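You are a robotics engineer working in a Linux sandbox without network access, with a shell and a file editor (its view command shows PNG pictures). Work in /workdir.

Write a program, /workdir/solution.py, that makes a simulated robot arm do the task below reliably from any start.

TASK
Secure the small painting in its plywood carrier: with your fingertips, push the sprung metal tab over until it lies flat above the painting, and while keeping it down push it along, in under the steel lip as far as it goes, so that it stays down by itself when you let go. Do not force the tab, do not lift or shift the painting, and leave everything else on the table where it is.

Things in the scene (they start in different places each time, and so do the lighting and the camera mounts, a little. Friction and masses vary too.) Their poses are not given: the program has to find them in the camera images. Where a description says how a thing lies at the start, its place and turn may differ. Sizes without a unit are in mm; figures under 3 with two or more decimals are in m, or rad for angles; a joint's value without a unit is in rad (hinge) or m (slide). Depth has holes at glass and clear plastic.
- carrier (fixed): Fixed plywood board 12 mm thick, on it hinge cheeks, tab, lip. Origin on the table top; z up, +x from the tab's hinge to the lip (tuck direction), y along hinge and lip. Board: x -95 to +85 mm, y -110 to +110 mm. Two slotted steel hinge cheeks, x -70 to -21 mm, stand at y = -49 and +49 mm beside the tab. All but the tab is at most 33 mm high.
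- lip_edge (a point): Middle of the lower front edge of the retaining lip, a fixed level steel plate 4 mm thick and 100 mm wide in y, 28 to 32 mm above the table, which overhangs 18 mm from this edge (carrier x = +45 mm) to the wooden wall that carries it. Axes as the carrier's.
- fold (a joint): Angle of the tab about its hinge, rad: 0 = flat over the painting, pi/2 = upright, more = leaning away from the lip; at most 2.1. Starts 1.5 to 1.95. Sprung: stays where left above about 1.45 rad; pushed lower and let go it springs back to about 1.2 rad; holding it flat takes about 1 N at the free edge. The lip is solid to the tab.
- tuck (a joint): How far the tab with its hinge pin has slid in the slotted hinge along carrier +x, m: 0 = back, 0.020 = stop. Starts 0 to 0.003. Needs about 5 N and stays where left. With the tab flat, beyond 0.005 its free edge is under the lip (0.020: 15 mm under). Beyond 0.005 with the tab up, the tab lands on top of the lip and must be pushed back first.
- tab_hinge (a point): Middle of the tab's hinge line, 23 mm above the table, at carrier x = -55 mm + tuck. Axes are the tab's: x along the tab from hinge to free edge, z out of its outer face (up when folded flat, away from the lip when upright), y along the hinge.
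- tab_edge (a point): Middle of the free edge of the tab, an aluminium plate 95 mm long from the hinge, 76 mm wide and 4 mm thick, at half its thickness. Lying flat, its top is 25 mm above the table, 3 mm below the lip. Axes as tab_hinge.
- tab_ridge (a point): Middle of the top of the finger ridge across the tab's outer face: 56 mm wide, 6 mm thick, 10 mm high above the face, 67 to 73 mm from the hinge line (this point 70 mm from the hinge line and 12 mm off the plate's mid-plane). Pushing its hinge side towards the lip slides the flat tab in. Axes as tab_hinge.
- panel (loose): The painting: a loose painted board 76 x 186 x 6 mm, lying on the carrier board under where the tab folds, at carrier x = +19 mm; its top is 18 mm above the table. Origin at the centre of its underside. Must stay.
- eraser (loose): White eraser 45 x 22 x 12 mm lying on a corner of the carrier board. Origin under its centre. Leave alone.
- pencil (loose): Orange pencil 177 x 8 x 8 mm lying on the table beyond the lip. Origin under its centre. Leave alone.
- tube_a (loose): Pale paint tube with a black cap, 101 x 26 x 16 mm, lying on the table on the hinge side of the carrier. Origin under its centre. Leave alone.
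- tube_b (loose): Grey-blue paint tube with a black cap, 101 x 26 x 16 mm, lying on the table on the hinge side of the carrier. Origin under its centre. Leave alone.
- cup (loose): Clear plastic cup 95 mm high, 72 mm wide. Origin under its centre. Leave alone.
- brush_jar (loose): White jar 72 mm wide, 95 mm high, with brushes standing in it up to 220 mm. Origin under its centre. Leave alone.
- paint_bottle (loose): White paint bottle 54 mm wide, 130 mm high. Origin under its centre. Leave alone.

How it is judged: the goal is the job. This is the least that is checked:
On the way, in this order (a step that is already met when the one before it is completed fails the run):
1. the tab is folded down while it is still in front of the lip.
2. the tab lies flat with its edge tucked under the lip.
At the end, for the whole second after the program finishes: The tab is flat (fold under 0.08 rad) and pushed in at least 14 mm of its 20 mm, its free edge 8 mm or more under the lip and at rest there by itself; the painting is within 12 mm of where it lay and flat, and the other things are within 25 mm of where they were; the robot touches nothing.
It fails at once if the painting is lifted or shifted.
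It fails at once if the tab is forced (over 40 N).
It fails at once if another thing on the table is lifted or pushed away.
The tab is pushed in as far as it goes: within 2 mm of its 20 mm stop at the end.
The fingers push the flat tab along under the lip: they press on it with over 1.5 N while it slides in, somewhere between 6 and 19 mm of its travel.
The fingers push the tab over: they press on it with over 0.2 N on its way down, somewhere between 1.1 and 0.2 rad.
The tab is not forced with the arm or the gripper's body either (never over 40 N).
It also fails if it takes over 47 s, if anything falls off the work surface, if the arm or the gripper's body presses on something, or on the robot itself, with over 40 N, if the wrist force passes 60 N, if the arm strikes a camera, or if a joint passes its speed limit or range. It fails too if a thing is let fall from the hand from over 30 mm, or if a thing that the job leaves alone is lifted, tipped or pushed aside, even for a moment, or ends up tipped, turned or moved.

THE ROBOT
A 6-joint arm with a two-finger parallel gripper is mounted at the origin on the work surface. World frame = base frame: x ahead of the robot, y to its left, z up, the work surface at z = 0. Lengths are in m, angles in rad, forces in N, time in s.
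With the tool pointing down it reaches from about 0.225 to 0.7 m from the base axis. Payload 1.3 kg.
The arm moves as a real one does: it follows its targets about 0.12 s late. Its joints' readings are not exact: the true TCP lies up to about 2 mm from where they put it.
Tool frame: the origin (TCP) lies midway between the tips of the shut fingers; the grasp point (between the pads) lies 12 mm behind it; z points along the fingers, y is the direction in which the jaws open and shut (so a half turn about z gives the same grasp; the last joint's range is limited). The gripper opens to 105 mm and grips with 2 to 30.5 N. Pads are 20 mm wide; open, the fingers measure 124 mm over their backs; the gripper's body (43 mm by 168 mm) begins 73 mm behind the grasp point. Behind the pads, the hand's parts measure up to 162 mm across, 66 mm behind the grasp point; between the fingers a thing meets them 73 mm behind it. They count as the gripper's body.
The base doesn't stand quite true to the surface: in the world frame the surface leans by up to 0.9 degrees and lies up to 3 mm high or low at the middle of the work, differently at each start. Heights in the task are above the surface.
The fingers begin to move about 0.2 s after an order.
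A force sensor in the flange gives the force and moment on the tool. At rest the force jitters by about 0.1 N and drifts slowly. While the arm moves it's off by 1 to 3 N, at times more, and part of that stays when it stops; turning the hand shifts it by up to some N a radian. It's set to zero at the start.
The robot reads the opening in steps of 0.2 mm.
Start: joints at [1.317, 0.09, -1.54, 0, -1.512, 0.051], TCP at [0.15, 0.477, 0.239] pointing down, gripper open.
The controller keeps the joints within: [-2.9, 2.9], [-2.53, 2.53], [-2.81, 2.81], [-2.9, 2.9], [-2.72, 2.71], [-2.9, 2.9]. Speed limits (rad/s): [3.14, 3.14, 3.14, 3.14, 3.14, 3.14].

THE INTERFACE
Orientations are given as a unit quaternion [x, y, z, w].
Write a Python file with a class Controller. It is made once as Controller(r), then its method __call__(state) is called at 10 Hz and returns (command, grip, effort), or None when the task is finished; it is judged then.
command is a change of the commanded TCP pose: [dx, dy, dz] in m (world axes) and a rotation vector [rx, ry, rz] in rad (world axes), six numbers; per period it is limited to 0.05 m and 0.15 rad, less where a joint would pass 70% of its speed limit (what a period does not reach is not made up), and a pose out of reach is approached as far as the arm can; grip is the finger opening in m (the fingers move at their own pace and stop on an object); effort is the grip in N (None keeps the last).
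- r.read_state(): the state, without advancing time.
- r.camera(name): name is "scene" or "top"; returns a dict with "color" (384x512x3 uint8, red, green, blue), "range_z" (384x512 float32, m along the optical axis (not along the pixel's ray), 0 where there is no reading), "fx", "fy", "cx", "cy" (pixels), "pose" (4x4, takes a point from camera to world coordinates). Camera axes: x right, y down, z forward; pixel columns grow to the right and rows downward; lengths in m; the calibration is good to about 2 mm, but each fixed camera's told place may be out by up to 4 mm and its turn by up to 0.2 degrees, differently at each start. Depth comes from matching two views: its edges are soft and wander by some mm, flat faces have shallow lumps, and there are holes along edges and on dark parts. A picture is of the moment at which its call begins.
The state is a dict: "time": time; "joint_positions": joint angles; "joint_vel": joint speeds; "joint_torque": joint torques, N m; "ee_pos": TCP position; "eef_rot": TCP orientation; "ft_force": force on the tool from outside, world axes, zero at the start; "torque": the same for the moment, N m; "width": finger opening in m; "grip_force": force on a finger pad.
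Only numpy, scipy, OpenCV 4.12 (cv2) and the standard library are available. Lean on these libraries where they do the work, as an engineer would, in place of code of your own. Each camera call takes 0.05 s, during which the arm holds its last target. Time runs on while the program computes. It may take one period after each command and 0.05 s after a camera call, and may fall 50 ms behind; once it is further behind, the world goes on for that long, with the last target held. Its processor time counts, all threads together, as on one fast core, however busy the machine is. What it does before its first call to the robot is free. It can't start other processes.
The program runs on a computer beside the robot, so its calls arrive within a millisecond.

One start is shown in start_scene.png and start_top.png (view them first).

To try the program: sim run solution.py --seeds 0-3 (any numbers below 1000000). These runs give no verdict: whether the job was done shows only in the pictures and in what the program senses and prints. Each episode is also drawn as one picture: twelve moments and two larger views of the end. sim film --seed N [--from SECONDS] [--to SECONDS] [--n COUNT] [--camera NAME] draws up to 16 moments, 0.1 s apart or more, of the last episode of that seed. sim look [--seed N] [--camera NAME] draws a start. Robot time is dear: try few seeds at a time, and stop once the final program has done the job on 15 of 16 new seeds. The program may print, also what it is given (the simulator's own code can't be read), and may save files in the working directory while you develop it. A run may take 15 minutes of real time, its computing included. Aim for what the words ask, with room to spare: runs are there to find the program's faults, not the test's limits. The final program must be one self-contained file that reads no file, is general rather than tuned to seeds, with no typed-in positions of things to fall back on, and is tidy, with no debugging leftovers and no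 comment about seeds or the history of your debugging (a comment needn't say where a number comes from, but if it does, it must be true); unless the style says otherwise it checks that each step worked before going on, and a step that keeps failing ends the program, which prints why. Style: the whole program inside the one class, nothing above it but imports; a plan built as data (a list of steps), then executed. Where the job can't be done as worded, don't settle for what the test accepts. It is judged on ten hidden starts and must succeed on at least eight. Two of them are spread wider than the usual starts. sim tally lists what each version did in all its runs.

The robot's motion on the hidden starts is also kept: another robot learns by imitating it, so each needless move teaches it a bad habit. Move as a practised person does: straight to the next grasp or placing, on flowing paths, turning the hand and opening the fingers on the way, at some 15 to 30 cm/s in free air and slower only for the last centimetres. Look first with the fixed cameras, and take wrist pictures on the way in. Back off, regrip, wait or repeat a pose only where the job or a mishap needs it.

View /workdir/start_scene.png

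View /workdir/start_top.png

```bash
cd /workdir; ls -la; sim --help; sim run --help; sim look --help; sim film --help; python3 -V; nproc
```

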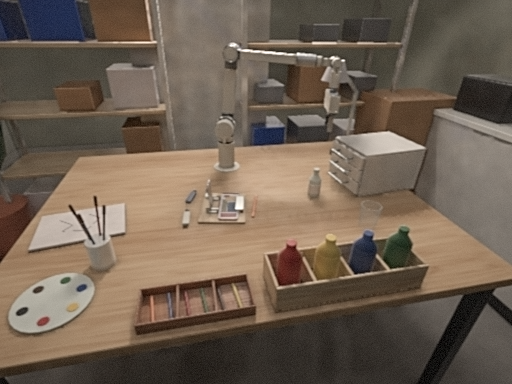

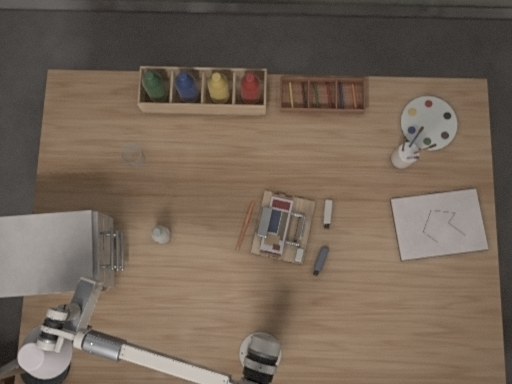

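```text
total 540
drwxr-xr-x  3 agent agent   4096 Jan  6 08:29 .
drwxr-xr-x 23 root  root    4096 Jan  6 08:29 ..
drwxr-xr-x  2 agent agent   4096 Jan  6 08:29 pics
-rw-r--r--  1 agent agent 293726 Jan  1  1970 start_scene.png
-rw-r--r--  1 agent agent 243560 Jan  1  1970 start_top.png
usage: sim [-h] {run,look,film,tally} ...

positional arguments:
  {run,look,film,tally}

options:
  -h, --help            show this help message and exit
usage: sim run [-h] [--seeds SEEDS] [--film] program

positional arguments:
  program

options:
  -h, --help     show this help message and exit
  --seeds SEEDS
  --film
usage: sim look [-h] [--seed SEED] [--camera CAMERA]

options:
  -h, --help       show this help message and exit
  --seed SEED
  --camera CAMERA
usage: sim film [-h] [--seed SEED] [--from START] [--to STOP] [--n N]
                [--camera CAMERA]

options:
  -h, --help       show this help message and exit
  --seed SEED
  --from START
  --to STOP
  --n N
  --camera CAMERA
Python 3.13.15
4
```

```bash
cd /workdir; mkdir -p data; cat > grab.py <<'E'
import numpy as np, pickle, os
class Controller:
    def __init__(self, r):
        self.r=r
        d={'state':r.read_state()}
        for n in ('scene','top'):
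            d[n]=[r.camera(n) for _ in range(3)]
        i=len([f for f in os.listdir('data') if f.startswith('g')])
        import time
        name='data/g%d.pkl'%int(time.time()*1000)
        pickle.dump(d,open(name,'wb'))
        print(name, d['state'])
        for n in ('scene','top'):
            print({k:v for k,v in d[n][0].items() if k not in('color','range_z')})
    def __call__(self,s):
        return None
E
time sim run grab.py --seeds 0-3; ls data pics; sim look --seed 1 --camera top; python3 -c "import matplotlib, scipy; print(scipy.__version__)"
```

```text
seed 0: ran (1.6 s)
  peaks (forces smoothed over 0.04 s; joint_speed as a share of its limit): {'wrist_N': 0.02, 'joint_speed': 0.0}
  printed:
    data/g1799224256994.pkl {'time': 0.0, 'joint_positions': array([ 1.31649420e+00,  9.09449555e-02, -1.54186682e+00,  1.19761152e-04,
           -1.51149553e+00,  5.04822870e-02]), 'joint_vel': array([ 0.00133457, -0.00104431, -0.0032574 , -0.00160048, -0.00216647,
           -0.00056203]), 'joint_torque': array([-1.12822165e-02, -9.30510148e+00,  8.22953042e+00, -3.38727258e-01,
           -1.55630655e-02,  1.64892158e-03]), 'ee_pos': array([0.14984301, 0.47632031, 0.23720755]), 'eef_rot': array([ 0.80625432,  0.59156751, -0.00109018,  0.00081081]), 'ft_force': array([0., 0., 0.]), 'torque': array([-5.50390926e-05, -7.74417616e-04,  4.68453270e-04]), 'grip_force': 0.0, 'width': 0.10509399999999999}
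    {'fx': 298.37381063280003, 'fy': 298.37381063280003, 'cx': 251.96669503450758, 'cy': 196.5860643916187, 'pose': array([[ 0.22410687,  0.51109033, -0.82979684,  1.46089022],
           [ 0.97448396, -0.10656718,  0.19754606, -0.18912798],
           [ 0.01253477, -0.85289514, -0.52193176,  0.67996753],
           [ 0.        ,  0.        ,  0.        ,  1.        ]])}
    {'fx': 502.27462924929, 'fy': 502.27462924929, 'cx': 254.61211357111551, 'cy': 187.93920140024602, 'pose': array([[-0.01925318, -0.97963743,  0.1998495 ,  0.21049177],
           [-0.999761  ,  0.02093417,  0.00630133,  0.00848857],
           [-0.0103567 , -0.19968042, -0.97980634,  1.68728085],
           [ 0.        ,  0.        ,  0.        ,  1.        ]])}
seed 1: ran (1.6 s)
  peaks (forces smoothed over 0.04 s; joint_speed as a share of its limit): {'wrist_N': 0.02, 'joint_speed': 0.0}
  printed:
    data/g1799224257005.pkl {'time': 0.0, 'joint_positions': array([ 1.31651051e+00,  9.09431442e-02, -1.54188153e+00,  1.16035495e-04,
           -1.51149782e+00,  5.05040895e-02]), 'joint_vel': array([-0.00021639,  0.00074993, -0.00330793,  0.00010731,  0.00520075,
            0.00285628]), 'joint_torque': array([-1.13677799e-01, -1.17162904e+01,  8.25173184e+00, -3.50958000e-01,
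            3.35967002e-03,  3.78618748e-03]), 'ee_pos': array([0.14983493, 0.47631737, 0.23720169]), 'eef_rot': array([ 0.80625587,  0.59156538, -0.00109488,  0.00081707]), 'ft_force': array([0., 0., 0.]), 'torque': array([0.00897594, 0.00598362, 0.00338223]), 'grip_force': 0.0, 'width': 0.10509399999999999}
    {'fx': 298.37381063280003, 'fy': 298.37381063280003, 'cx': 251.96669503450758, 'cy': 196.5860643916187, 'pose': array([[ 0.25188539,  0.47396044, -0.84375071,  1.470543  ],
           [ 0.96774938, -0.11988519,  0.22155963, -0.20491754],
           [ 0.00385729, -0.87234686, -0.48887225,  0.63129319],
           [ 0.        ,  0.        ,  0.        ,  1.        ]])}
    {'fx': 502.27462924929, 'fy': 502.27462924929, 'cx': 254.61211357111551, 'cy': 187.93920140024602, 'pose': array([[-3.50710940e-02, -9.80555783e-01,  1.93081267e-01,
             2.16259325e-01],
           [-9.99361839e-01,  3.57197305e-02, -1.21838309e-04,
             3.37986714e-02],
           [-6.77734155e-03, -1.92962323e-01, -9.81182761e-01,
             1.71117524e+00],
           [ 0.00000000e+00,  0.00000000e+00,  0.00000000e+00,
             1.00000000e+00]])}
seed 2: ran (1.6 s)
  peaks (forces smoothed over 0.04 s; joint_speed as a share of its limit): {'wrist_N': 0.03, 'joint_speed': 0.0}
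  printed:
    data/g1799224256671.pkl {'time': 0.0, 'joint_positions': array([ 1.31651181e+00,  9.09538065e-02, -1.54187212e+00,  1.17825970e-04,
           -1.51150105e+00,  5.05107103e-02]), 'joint_vel': array([-0.00078057, -0.0013301 ,  0.00283603,  0.00071046,  0.00201085,
           -0.00238378]), 'joint_torque': array([ 1.33241871e-02, -9.34095145e+00,  8.22445527e+00, -3.35638599e-01,
           -2.03473724e-02, -2.88976929e-03]), 'ee_pos': array([0.14983437, 0.4763198 , 0.23720072]), 'eef_rot': array([ 0.80625747,  0.59156319, -0.00109718,  0.00081779]), 'ft_force': array([0., 0., 0.]), 'torque': array([-0.00013779,  0.00130401,  0.00098334]), 'grip_force': 0.0, 'width': 0.10509399999999999}
    {'fx': 298.37381063280003, 'fy': 298.37381063280003, 'cx': 251.96669503450758, 'cy': 196.5860643916187, 'pose': array([[ 0.21798195,  0.50418765, -0.83563071,  1.47889477],
           [ 0.9758948 , -0.12194005,  0.18099716, -0.18583785],
           [-0.01064031, -0.85494177, -0.51861484,  0.66679235],
           [ 0.        ,  0.        ,  0.        ,  1.        ]])}
    {'fx': 502.27462924929, 'fy': 502.27462924929, 'cx': 254.61211357111551, 'cy': 187.93920140024602, 'pose': array([[-0.07321984, -0.97598577,  0.20516002,  0.20018368],
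           [-0.9972866 ,  0.07322655, -0.00757019,  0.03251091],
           [-0.00763476, -0.20515762, -0.97869917,  1.70902446],
           [ 0.        ,  0.        ,  0.        ,  1.        ]])}
seed 3: ran (1.6 s)
  peaks (forces smoothed over 0.04 s; joint_speed as a share of its limit): {'wrist_N': 0.02, 'joint_speed': 0.0}
  printed:
    data/g1799224256990.pkl {'time': 0.0, 'joint_positions': array([ 1.31649436e+00,  9.09533703e-02, -1.53981886e+00,  1.10582941e-04,
           -1.51148288e+00,  5.04996060e-02]), 'joint_vel': array([-0.00164024,  0.00154856,  0.00123182,  0.00153321, -0.00172435,
           -0.00183219]), 'joint_torque': array([ 1.31448619e-01, -9.32289420e+00,  1.01555668e+01, -3.13317038e-01,
           -1.04007523e-02, -5.82413493e-04]), 'ee_pos': array([0.15000769, 0.47694386, 0.2381645 ]), 'eef_rot': array([ 8.06259897e-01,  5.91561380e-01, -2.91679582e-04,  1.66378744e-04]), 'ft_force': array([0., 0., 0.]), 'torque': array([-0.00706626,  0.00110677,  0.00538679]), 'grip_force': 0.0, 'width': 0.10509399999999999}
    {'fx': 298.37381063280003, 'fy': 298.37381063280003, 'cx': 251.96669503450758, 'cy': 196.5860643916187, 'pose': array([[ 0.22595312,  0.51735805, -0.82540041,  1.46920724],
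           [ 0.97413693, -0.11864924,  0.19230078, -0.19769582],
           [ 0.00155523, -0.84750399, -0.53078675,  0.6789863 ],
           [ 0.        ,  0.        ,  0.        ,  1.        ]])}
    {'fx': 502.27462924929, 'fy': 502.27462924929, 'cx': 254.61211357111551, 'cy': 187.93920140024602, 'pose': array([[ 0.02304904, -0.98033322,  0.19599876,  0.19252186],
           [-0.99970887, -0.02120181,  0.01151788,  0.02600469],
           [-0.00713583, -0.19620717, -0.9805365 ,  1.70452491],
           [ 0.        ,  0.        ,  0.        ,  1.        ]])}
4 run
data:
g1799224256671.pkl
g1799224256990.pkl
g1799224256994.pkl
g1799224257005.pkl

pics:
picture: /workdir/pics/look_1.png

real	0m4.250s
user	0m0.027s
sys	0m0.004s
Traceback (most recent call last):
  File "<string>", line 1, in <module>
    import matplotlib, scipy; print(scipy.__version__)
    ^^^^^^^^^^^^^^^^^^^^^^^^
ModuleNotFoundError: No module named 'matplotlib'
```

```bash
cd /workdir/data; mv g*6994.pkl s0.pkl; mv g*7005.pkl s1.pkl; mv g*6671.pkl s2.pkl; mv g*6990.pkl s3.pkl; cd ..; cat > v1.py <<'E'
import pickle,numpy as np,cv2
rows=[];rows2=[]
for s in range(4):
    d=pickle.load(open(f'data/s{s}.pkl','rb'))
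    rows.append(np.hstack([d['top'][0]['color'],d['scene'][0]['color']]))
    print(np.abs(d['top'][0]['color'].astype(int)-d['top'][1]['color']).mean(), np.median(np.abs(d['top'][0]['range_z']-d['top'][1]['range_z'])))
cv2.imwrite('a.png',np.vstack(rows)[...,::-1])
E
python3 v1.py; ls pics
```

View /workdir/a.png

View /workdir/pics/look_1.png

```text
1.7754364013671875 0.004703939
1.8353152804904513 0.004892051
1.7952355278862848 0.004906893
1.8366631401909723 0.0048270226
look_1.png
```

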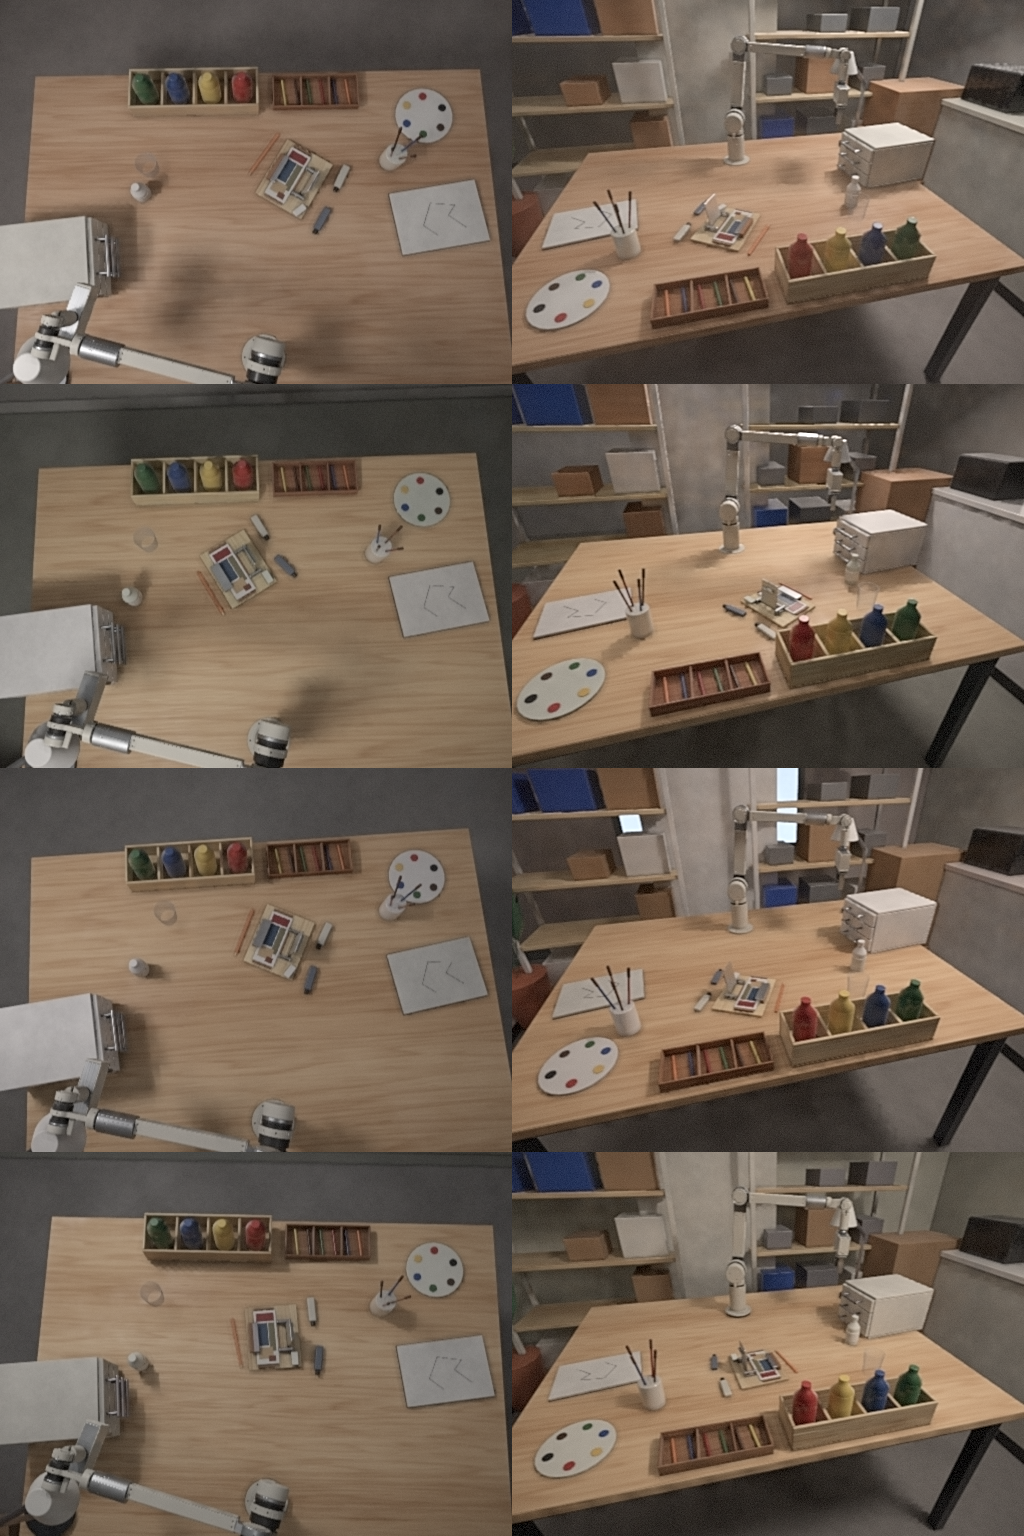

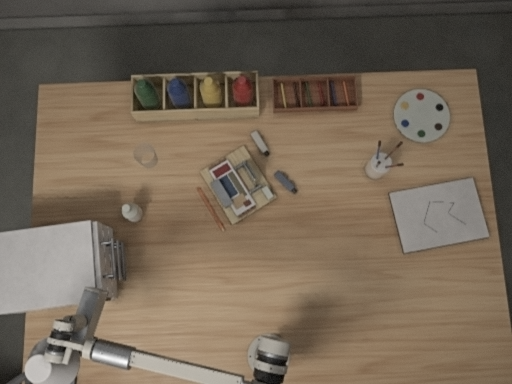

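```bash
cd /workdir; cat > v2.py <<'E'
import pickle,numpy as np,cv2
def cloud(c,z):
    v,u=np.mgrid[:384,:512]
    p=np.stack([(u-c['cx'])/c['fx']*z,(v-c['cy'])/c['fy']*z,z],-1)
    return p@c['pose'][:3,:3].T+c['pose'][:3,3]
cen={0:((295,178),(218,228)),1:((238,185),(265,215)),2:((280,173),(235,222)),3:((273,185),(245,212))}
rows=[]
for s in range(4):
    d=pickle.load(open(f'data/s{s}.pkl','rb'))
    row=[]
    for n,(u,v) in zip(('top','scene'),cen[s]):
        col=np.mean([c['color'] for c in d[n]],0).astype(np.uint8)
        Z=np.array([c['range_z'] for c in d[n]]); z=Z.sum(0)/np.maximum((Z>0).sum(0),1)
        P=cloud(d[n][0],z); h=P[...,2]
        hm=cv2.applyColorMap(np.clip((h+.01)/.07*255,0,255).astype(np.uint8),cv2.COLORMAP_TURBO); hm[z==0]=0
        print(s,n,P[v,u])
        for im,it in((col[...,::-1],cv2.INTER_CUBIC),(hm,cv2.INTER_NEAREST)):
            row.append(cv2.resize(im[v-48:v+48,u-48:u+48],None,fx=5,fy=5,interpolation=it))
    rows.append(np.hstack(row))
cv2.imwrite('a.png',np.vstack(rows[:2]));cv2.imwrite('b.png',np.vstack(rows[2:]))
E
python3 v2.py
```

View /workdir/a.png

View /workdir/b.png

```text
0 top [ 0.58163901 -0.11853721  0.02206739]
0 scene [ 0.60788764 -0.10889184  0.0274124 ]
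1 top [0.56206498 0.09038147 0.01684619]
1 scene [0.56355283 0.08454502 0.01887282]
2 top [ 0.60078565 -0.07204535  0.01792077]
2 scene [ 0.58828739 -0.05849089  0.01319806]
3 top [ 0.54036774 -0.01684796  0.02238296]
3 scene [ 0.54159274 -0.00913091  0.01599459]
```

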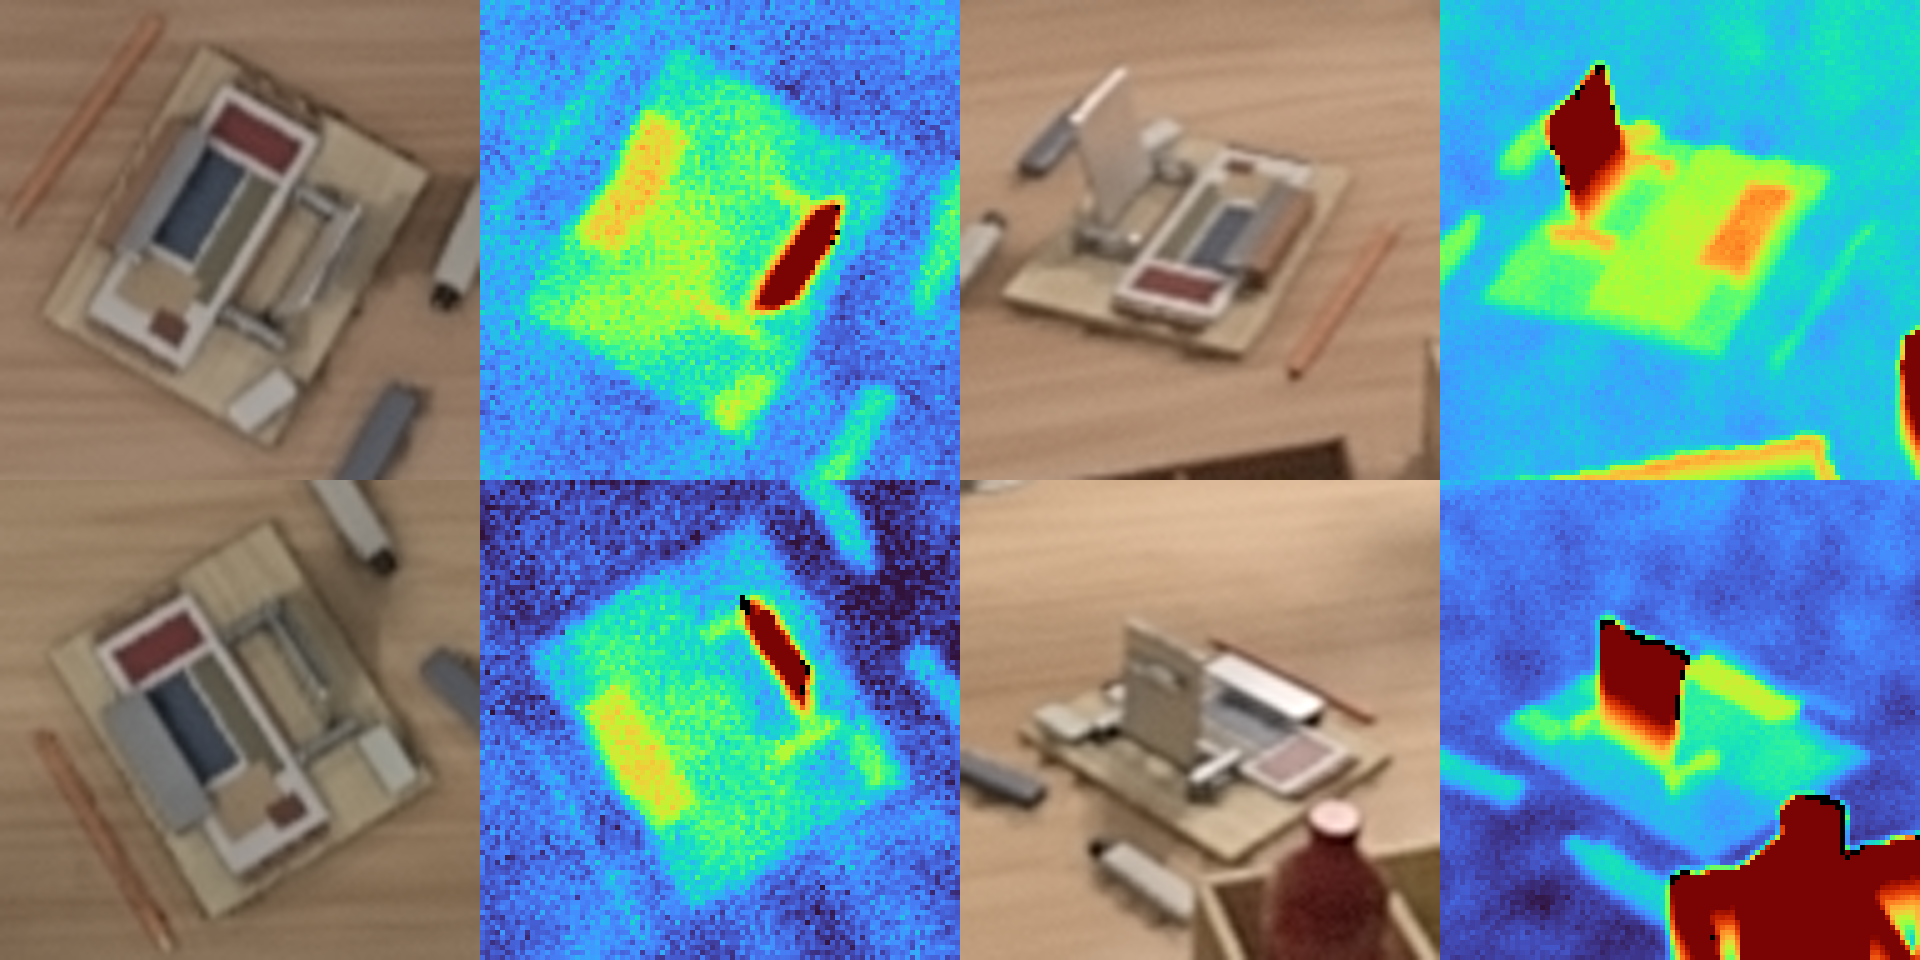

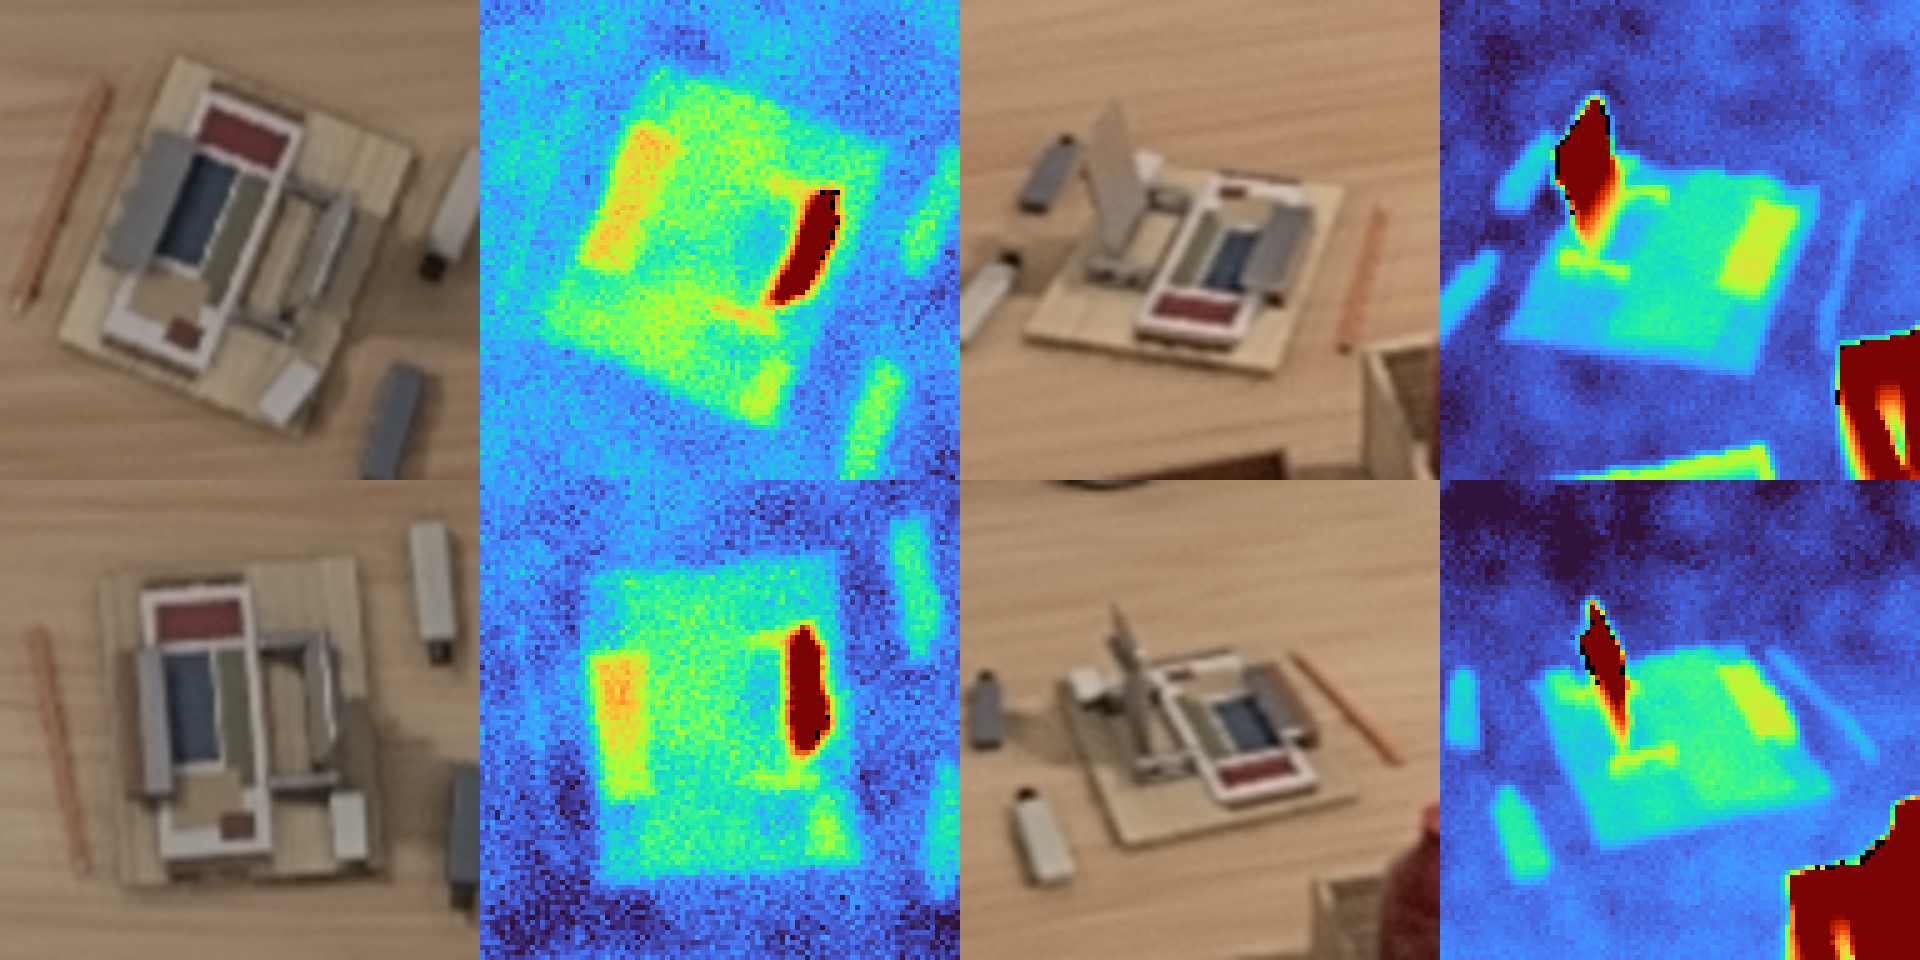

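```bash
cd /workdir; cat > perc.py <<'E'
import pickle,numpy as np,cv2,time,sys
from scipy.optimize import least_squares
from scipy.spatial.transform import Rotation as R
BOX=np.array([[-95,85,-110,110,0,12],[-19,57,-93,93,12,18],[45,75,-50,50,28,32],[63,75,-50,50,12,28],
 [-70,-21,45,53,12,31],[-70,-21,-53,-45,12,31]])*1e-3
TAB=np.array([[0,95,-38,38,-2,2],[67,73,-28,28,2,12]])*1e-3
HINGE=np.array([-.0535,0,.023])
def view(fr):
    c=fr[0]; Z=np.array([f['range_z'] for f in fr]); n=(Z>0).sum(0); z=Z.sum(0)/np.maximum(n,1)
    v,u=np.mgrid[:384,:512]
    rays=np.stack([(u-c['cx'])/c['fx'],(v-c['cy'])/c['fy'],np.ones(u.shape)],-1)@c['pose'][:3,:3].T
    eye=c['pose'][:3,3]
    return dict(eye=eye,rays=rays,z=z,ok=n>len(fr)/2,P=eye+rays*z[...,None])
def plane(P):
    k=np.abs(P[:,2])<.025; P=P[k]; A=np.c_[P[:,:2],np.ones(len(P))]; c=np.array([0,0,np.median(P[:,2])])
    for t in(.012,.008,.006,.005):
        k=np.abs(P[:,2]-A@c)<t; c=np.linalg.lstsq(A[k],P[k,2],rcond=None)[0]
    return c
def coarse(V):
    P=V['P'][V['ok']]; rr=np.hypot(P[:,0],P[:,1]); P=P[(rr<.9)&(P[:,0]>0)]
    c=plane(P[::7]); h=P[:,2]-P[:,:2]@c[:2]-c[2]
    cell=.005; lo=np.array([0,-.9]); sh=(180,360)
    ij=((P[:,:2]-lo)/cell).astype(int); k=np.ravel_multi_index(ij.T,sh)
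    S=np.bincount(k,np.clip(h,-.02,.05),sh[0]*sh[1]).reshape(sh).astype('f4');N=np.bincount(k,None,sh[0]*sh[1]).reshape(sh).astype('f4')
    S=cv2.GaussianBlur(S,(0,0),.8);N=cv2.GaussianBlur(N,(0,0),.8); H=S/np.maximum(N,1e-3)
    g=np.arange(-28,29)*cell; X,Y=np.meshgrid(g,g,indexing='ij'); out=[]
    for a in np.radians(np.arange(0,360,8)):
        x=X*np.cos(a)+Y*np.sin(a); y=-X*np.sin(a)+Y*np.cos(a); T=np.zeros(X.shape,'f4')
        for b in list(BOX)+[[-.075,-.053,-.038,.038,0,.05]]:
            m=(x>b[0])&(x<b[1])&(y>b[2])&(y<b[3]); T[m]=np.maximum(T[m],b[5])
        r=cv2.matchTemplate(H,cv2.GaussianBlur(T,(0,0),1),cv2.TM_SQDIFF); mn,_,loc,_=cv2.minMaxLoc(r)
        out.append((np.sqrt(mn/T.size),*(lo+(np.array(loc[::-1])+28.5)*cell),a))
    return sorted(out)
def cast(o,d,boxes,t):
    inv=(1/d).astype('f4')
    for b in boxes:
        a0=(b[0::2]-o).astype('f4')[:,None]*inv; a1=(b[1::2]-o).astype('f4')[:,None]*inv
        n=np.minimum(a0,a1).max(0); f=np.maximum(a0,a1).min(0)
        t=np.where((n<f)&(n<t),n,t)
    return t
def fine(V,g,sig=1.0,show=None):
    P=V['P']; dist=np.hypot(P[...,0]-g[0],P[...,1]-g[1])
    c=plane(P[V['ok']&(dist>.15)&(dist<.28)])
    tilt=R.from_rotvec([c[1],-c[0],0]).as_matrix()
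    near=V['ok']&(dist<.15)&(P[...,2]<.14)
    x0,y0,w,h=cv2.boundingRect(near.astype('u1')); sl=np.s_[y0:y0+h,x0:x0+w]
    rays=V['rays'][sl].reshape(-1,3).T; z=V['z'][sl]; use=near[sl]
    def render(p):
        Rm=tilt@R.from_euler('z',p[2]).as_matrix(); org=np.array([p[0],p[1],c@[p[0],p[1],1]+p[4]])
        o=Rm.T@(V['eye']-org); d=Rm.T@rays
        t=cast(o,d,BOX,(-o[2]/d[2]).astype('f4'))
        F=R.from_euler('y',-p[3]).as_matrix()
        t=cast(F.T@(o-HINGE),F.T@d,TAB,t)
        return cv2.GaussianBlur(t.reshape(h,w),(0,0),sig)
    def res(p): return (render(p)-z)[use]
    st=np.array([.002,.002,.02,.04,.001])
    def jac(p): return np.stack([(res(p+e)-res(p-e))/(2*e.sum()) for e in np.diag(st)],1)
    s=least_squares(res,[*g,1.72,0],jac,loss='cauchy',f_scale=.006,x_scale=st,max_nfev=12,xtol=1e-4,ftol=1e-3)
    r=render(s.x)-z
    im=cv2.applyColorMap(np.clip(r/.04*255+128,0,255).astype('u1'),cv2.COLORMAP_TURBO); im[~use]=0
    return s,c,im
if __name__=='__main__':
    ims=[]
    for sd in range(4):
        d=pickle.load(open(f'data/s{sd}.pkl','rb')); V={n:view(d[n]) for n in('top','scene')}
        t=time.time(); o=coarse(V['top']); print(sd,time.time()-t,np.round(o[0],4),[np.round(k,3) for k in o if abs(np.angle(np.exp(1j*(k[3]-o[0][3]))))>.6][0])
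        for n in V:
            t=time.time(); s,c,im=fine(V[n],o[0][1:]); print('  ',n,np.round(s.x,4),np.round(c[:2],4),round(c@[*s.x[:2],1]+s.x[4],4),s.nfev,s.njev,round(np.median(abs(s.fun)),4),round(time.time()-t,2))
            ims.append(cv2.resize(im,(450,450),interpolation=0))
    cv2.imwrite('a.png',np.vstack([np.hstack(ims[0::2]),np.hstack(ims[1::2])]))
E
OMP_NUM_THREADS=1 python3 perc.py
```

View /workdir/a.png

```text
0 0.05668759346008301 [ 0.0035  0.5925 -0.1075  0.9774] [ 0.005  0.588 -0.113  4.189]
   top [ 5.8850e-01 -1.0820e-01  1.0124e+00  1.6958e+00 -4.0000e-04] [-0.0017  0.0105] 0.0028 5 4 0.0025 0.03
   scene [ 5.8070e-01 -1.1270e-01  1.0055e+00  1.7091e+00  3.0000e-04] [0.0006 0.0122] 0.0082 9 7 0.0044 0.06
1 0.047634124755859375 [0.0036 0.5675 0.0975 2.0944] [5.000e-03 5.680e-01 9.300e-02 5.166e+00]
   top [5.6700e-01 9.5700e-02 2.0799e+00 1.5117e+00 1.1000e-03] [-0.012   0.0048] -0.002 10 7 0.0024 0.04
   scene [5.6760e-01 8.5700e-02 2.0714e+00 1.5165e+00 4.0000e-04] [-0.0115  0.0016] -0.0027 5 5 0.0137 0.04
2 0.04882049560546875 [ 0.0039  0.6075 -0.0675  1.117 ] [ 0.005  0.602 -0.068  4.189]
   top [ 6.0640e-01 -6.4000e-02  1.1005e+00  1.7511e+00 -3.0000e-04] [0.0071 0.0113] 0.0038 5 3 0.0027 0.02
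   scene [ 5.9600e-01 -6.2700e-02  1.0879e+00  1.7386e+00 -2.0000e-04] [0.0062 0.0147] -0.0035 4 4 0.0066 0.04
3 0.04669928550720215 [ 0.0041  0.5475 -0.0075  1.6755] [ 0.005  0.548 -0.012  4.747]
   top [ 5.4390e-01 -8.9000e-03  1.6644e+00  1.6563e+00  8.0000e-04] [0.0162 0.0007] -0.0006 8 4 0.0026 0.03
   scene [ 5.4430e-01 -1.0000e-02  1.6672e+00  1.6285e+00  5.0000e-04] [0.016  0.0046] -0.0012 4 4 0.0053 0.03
```

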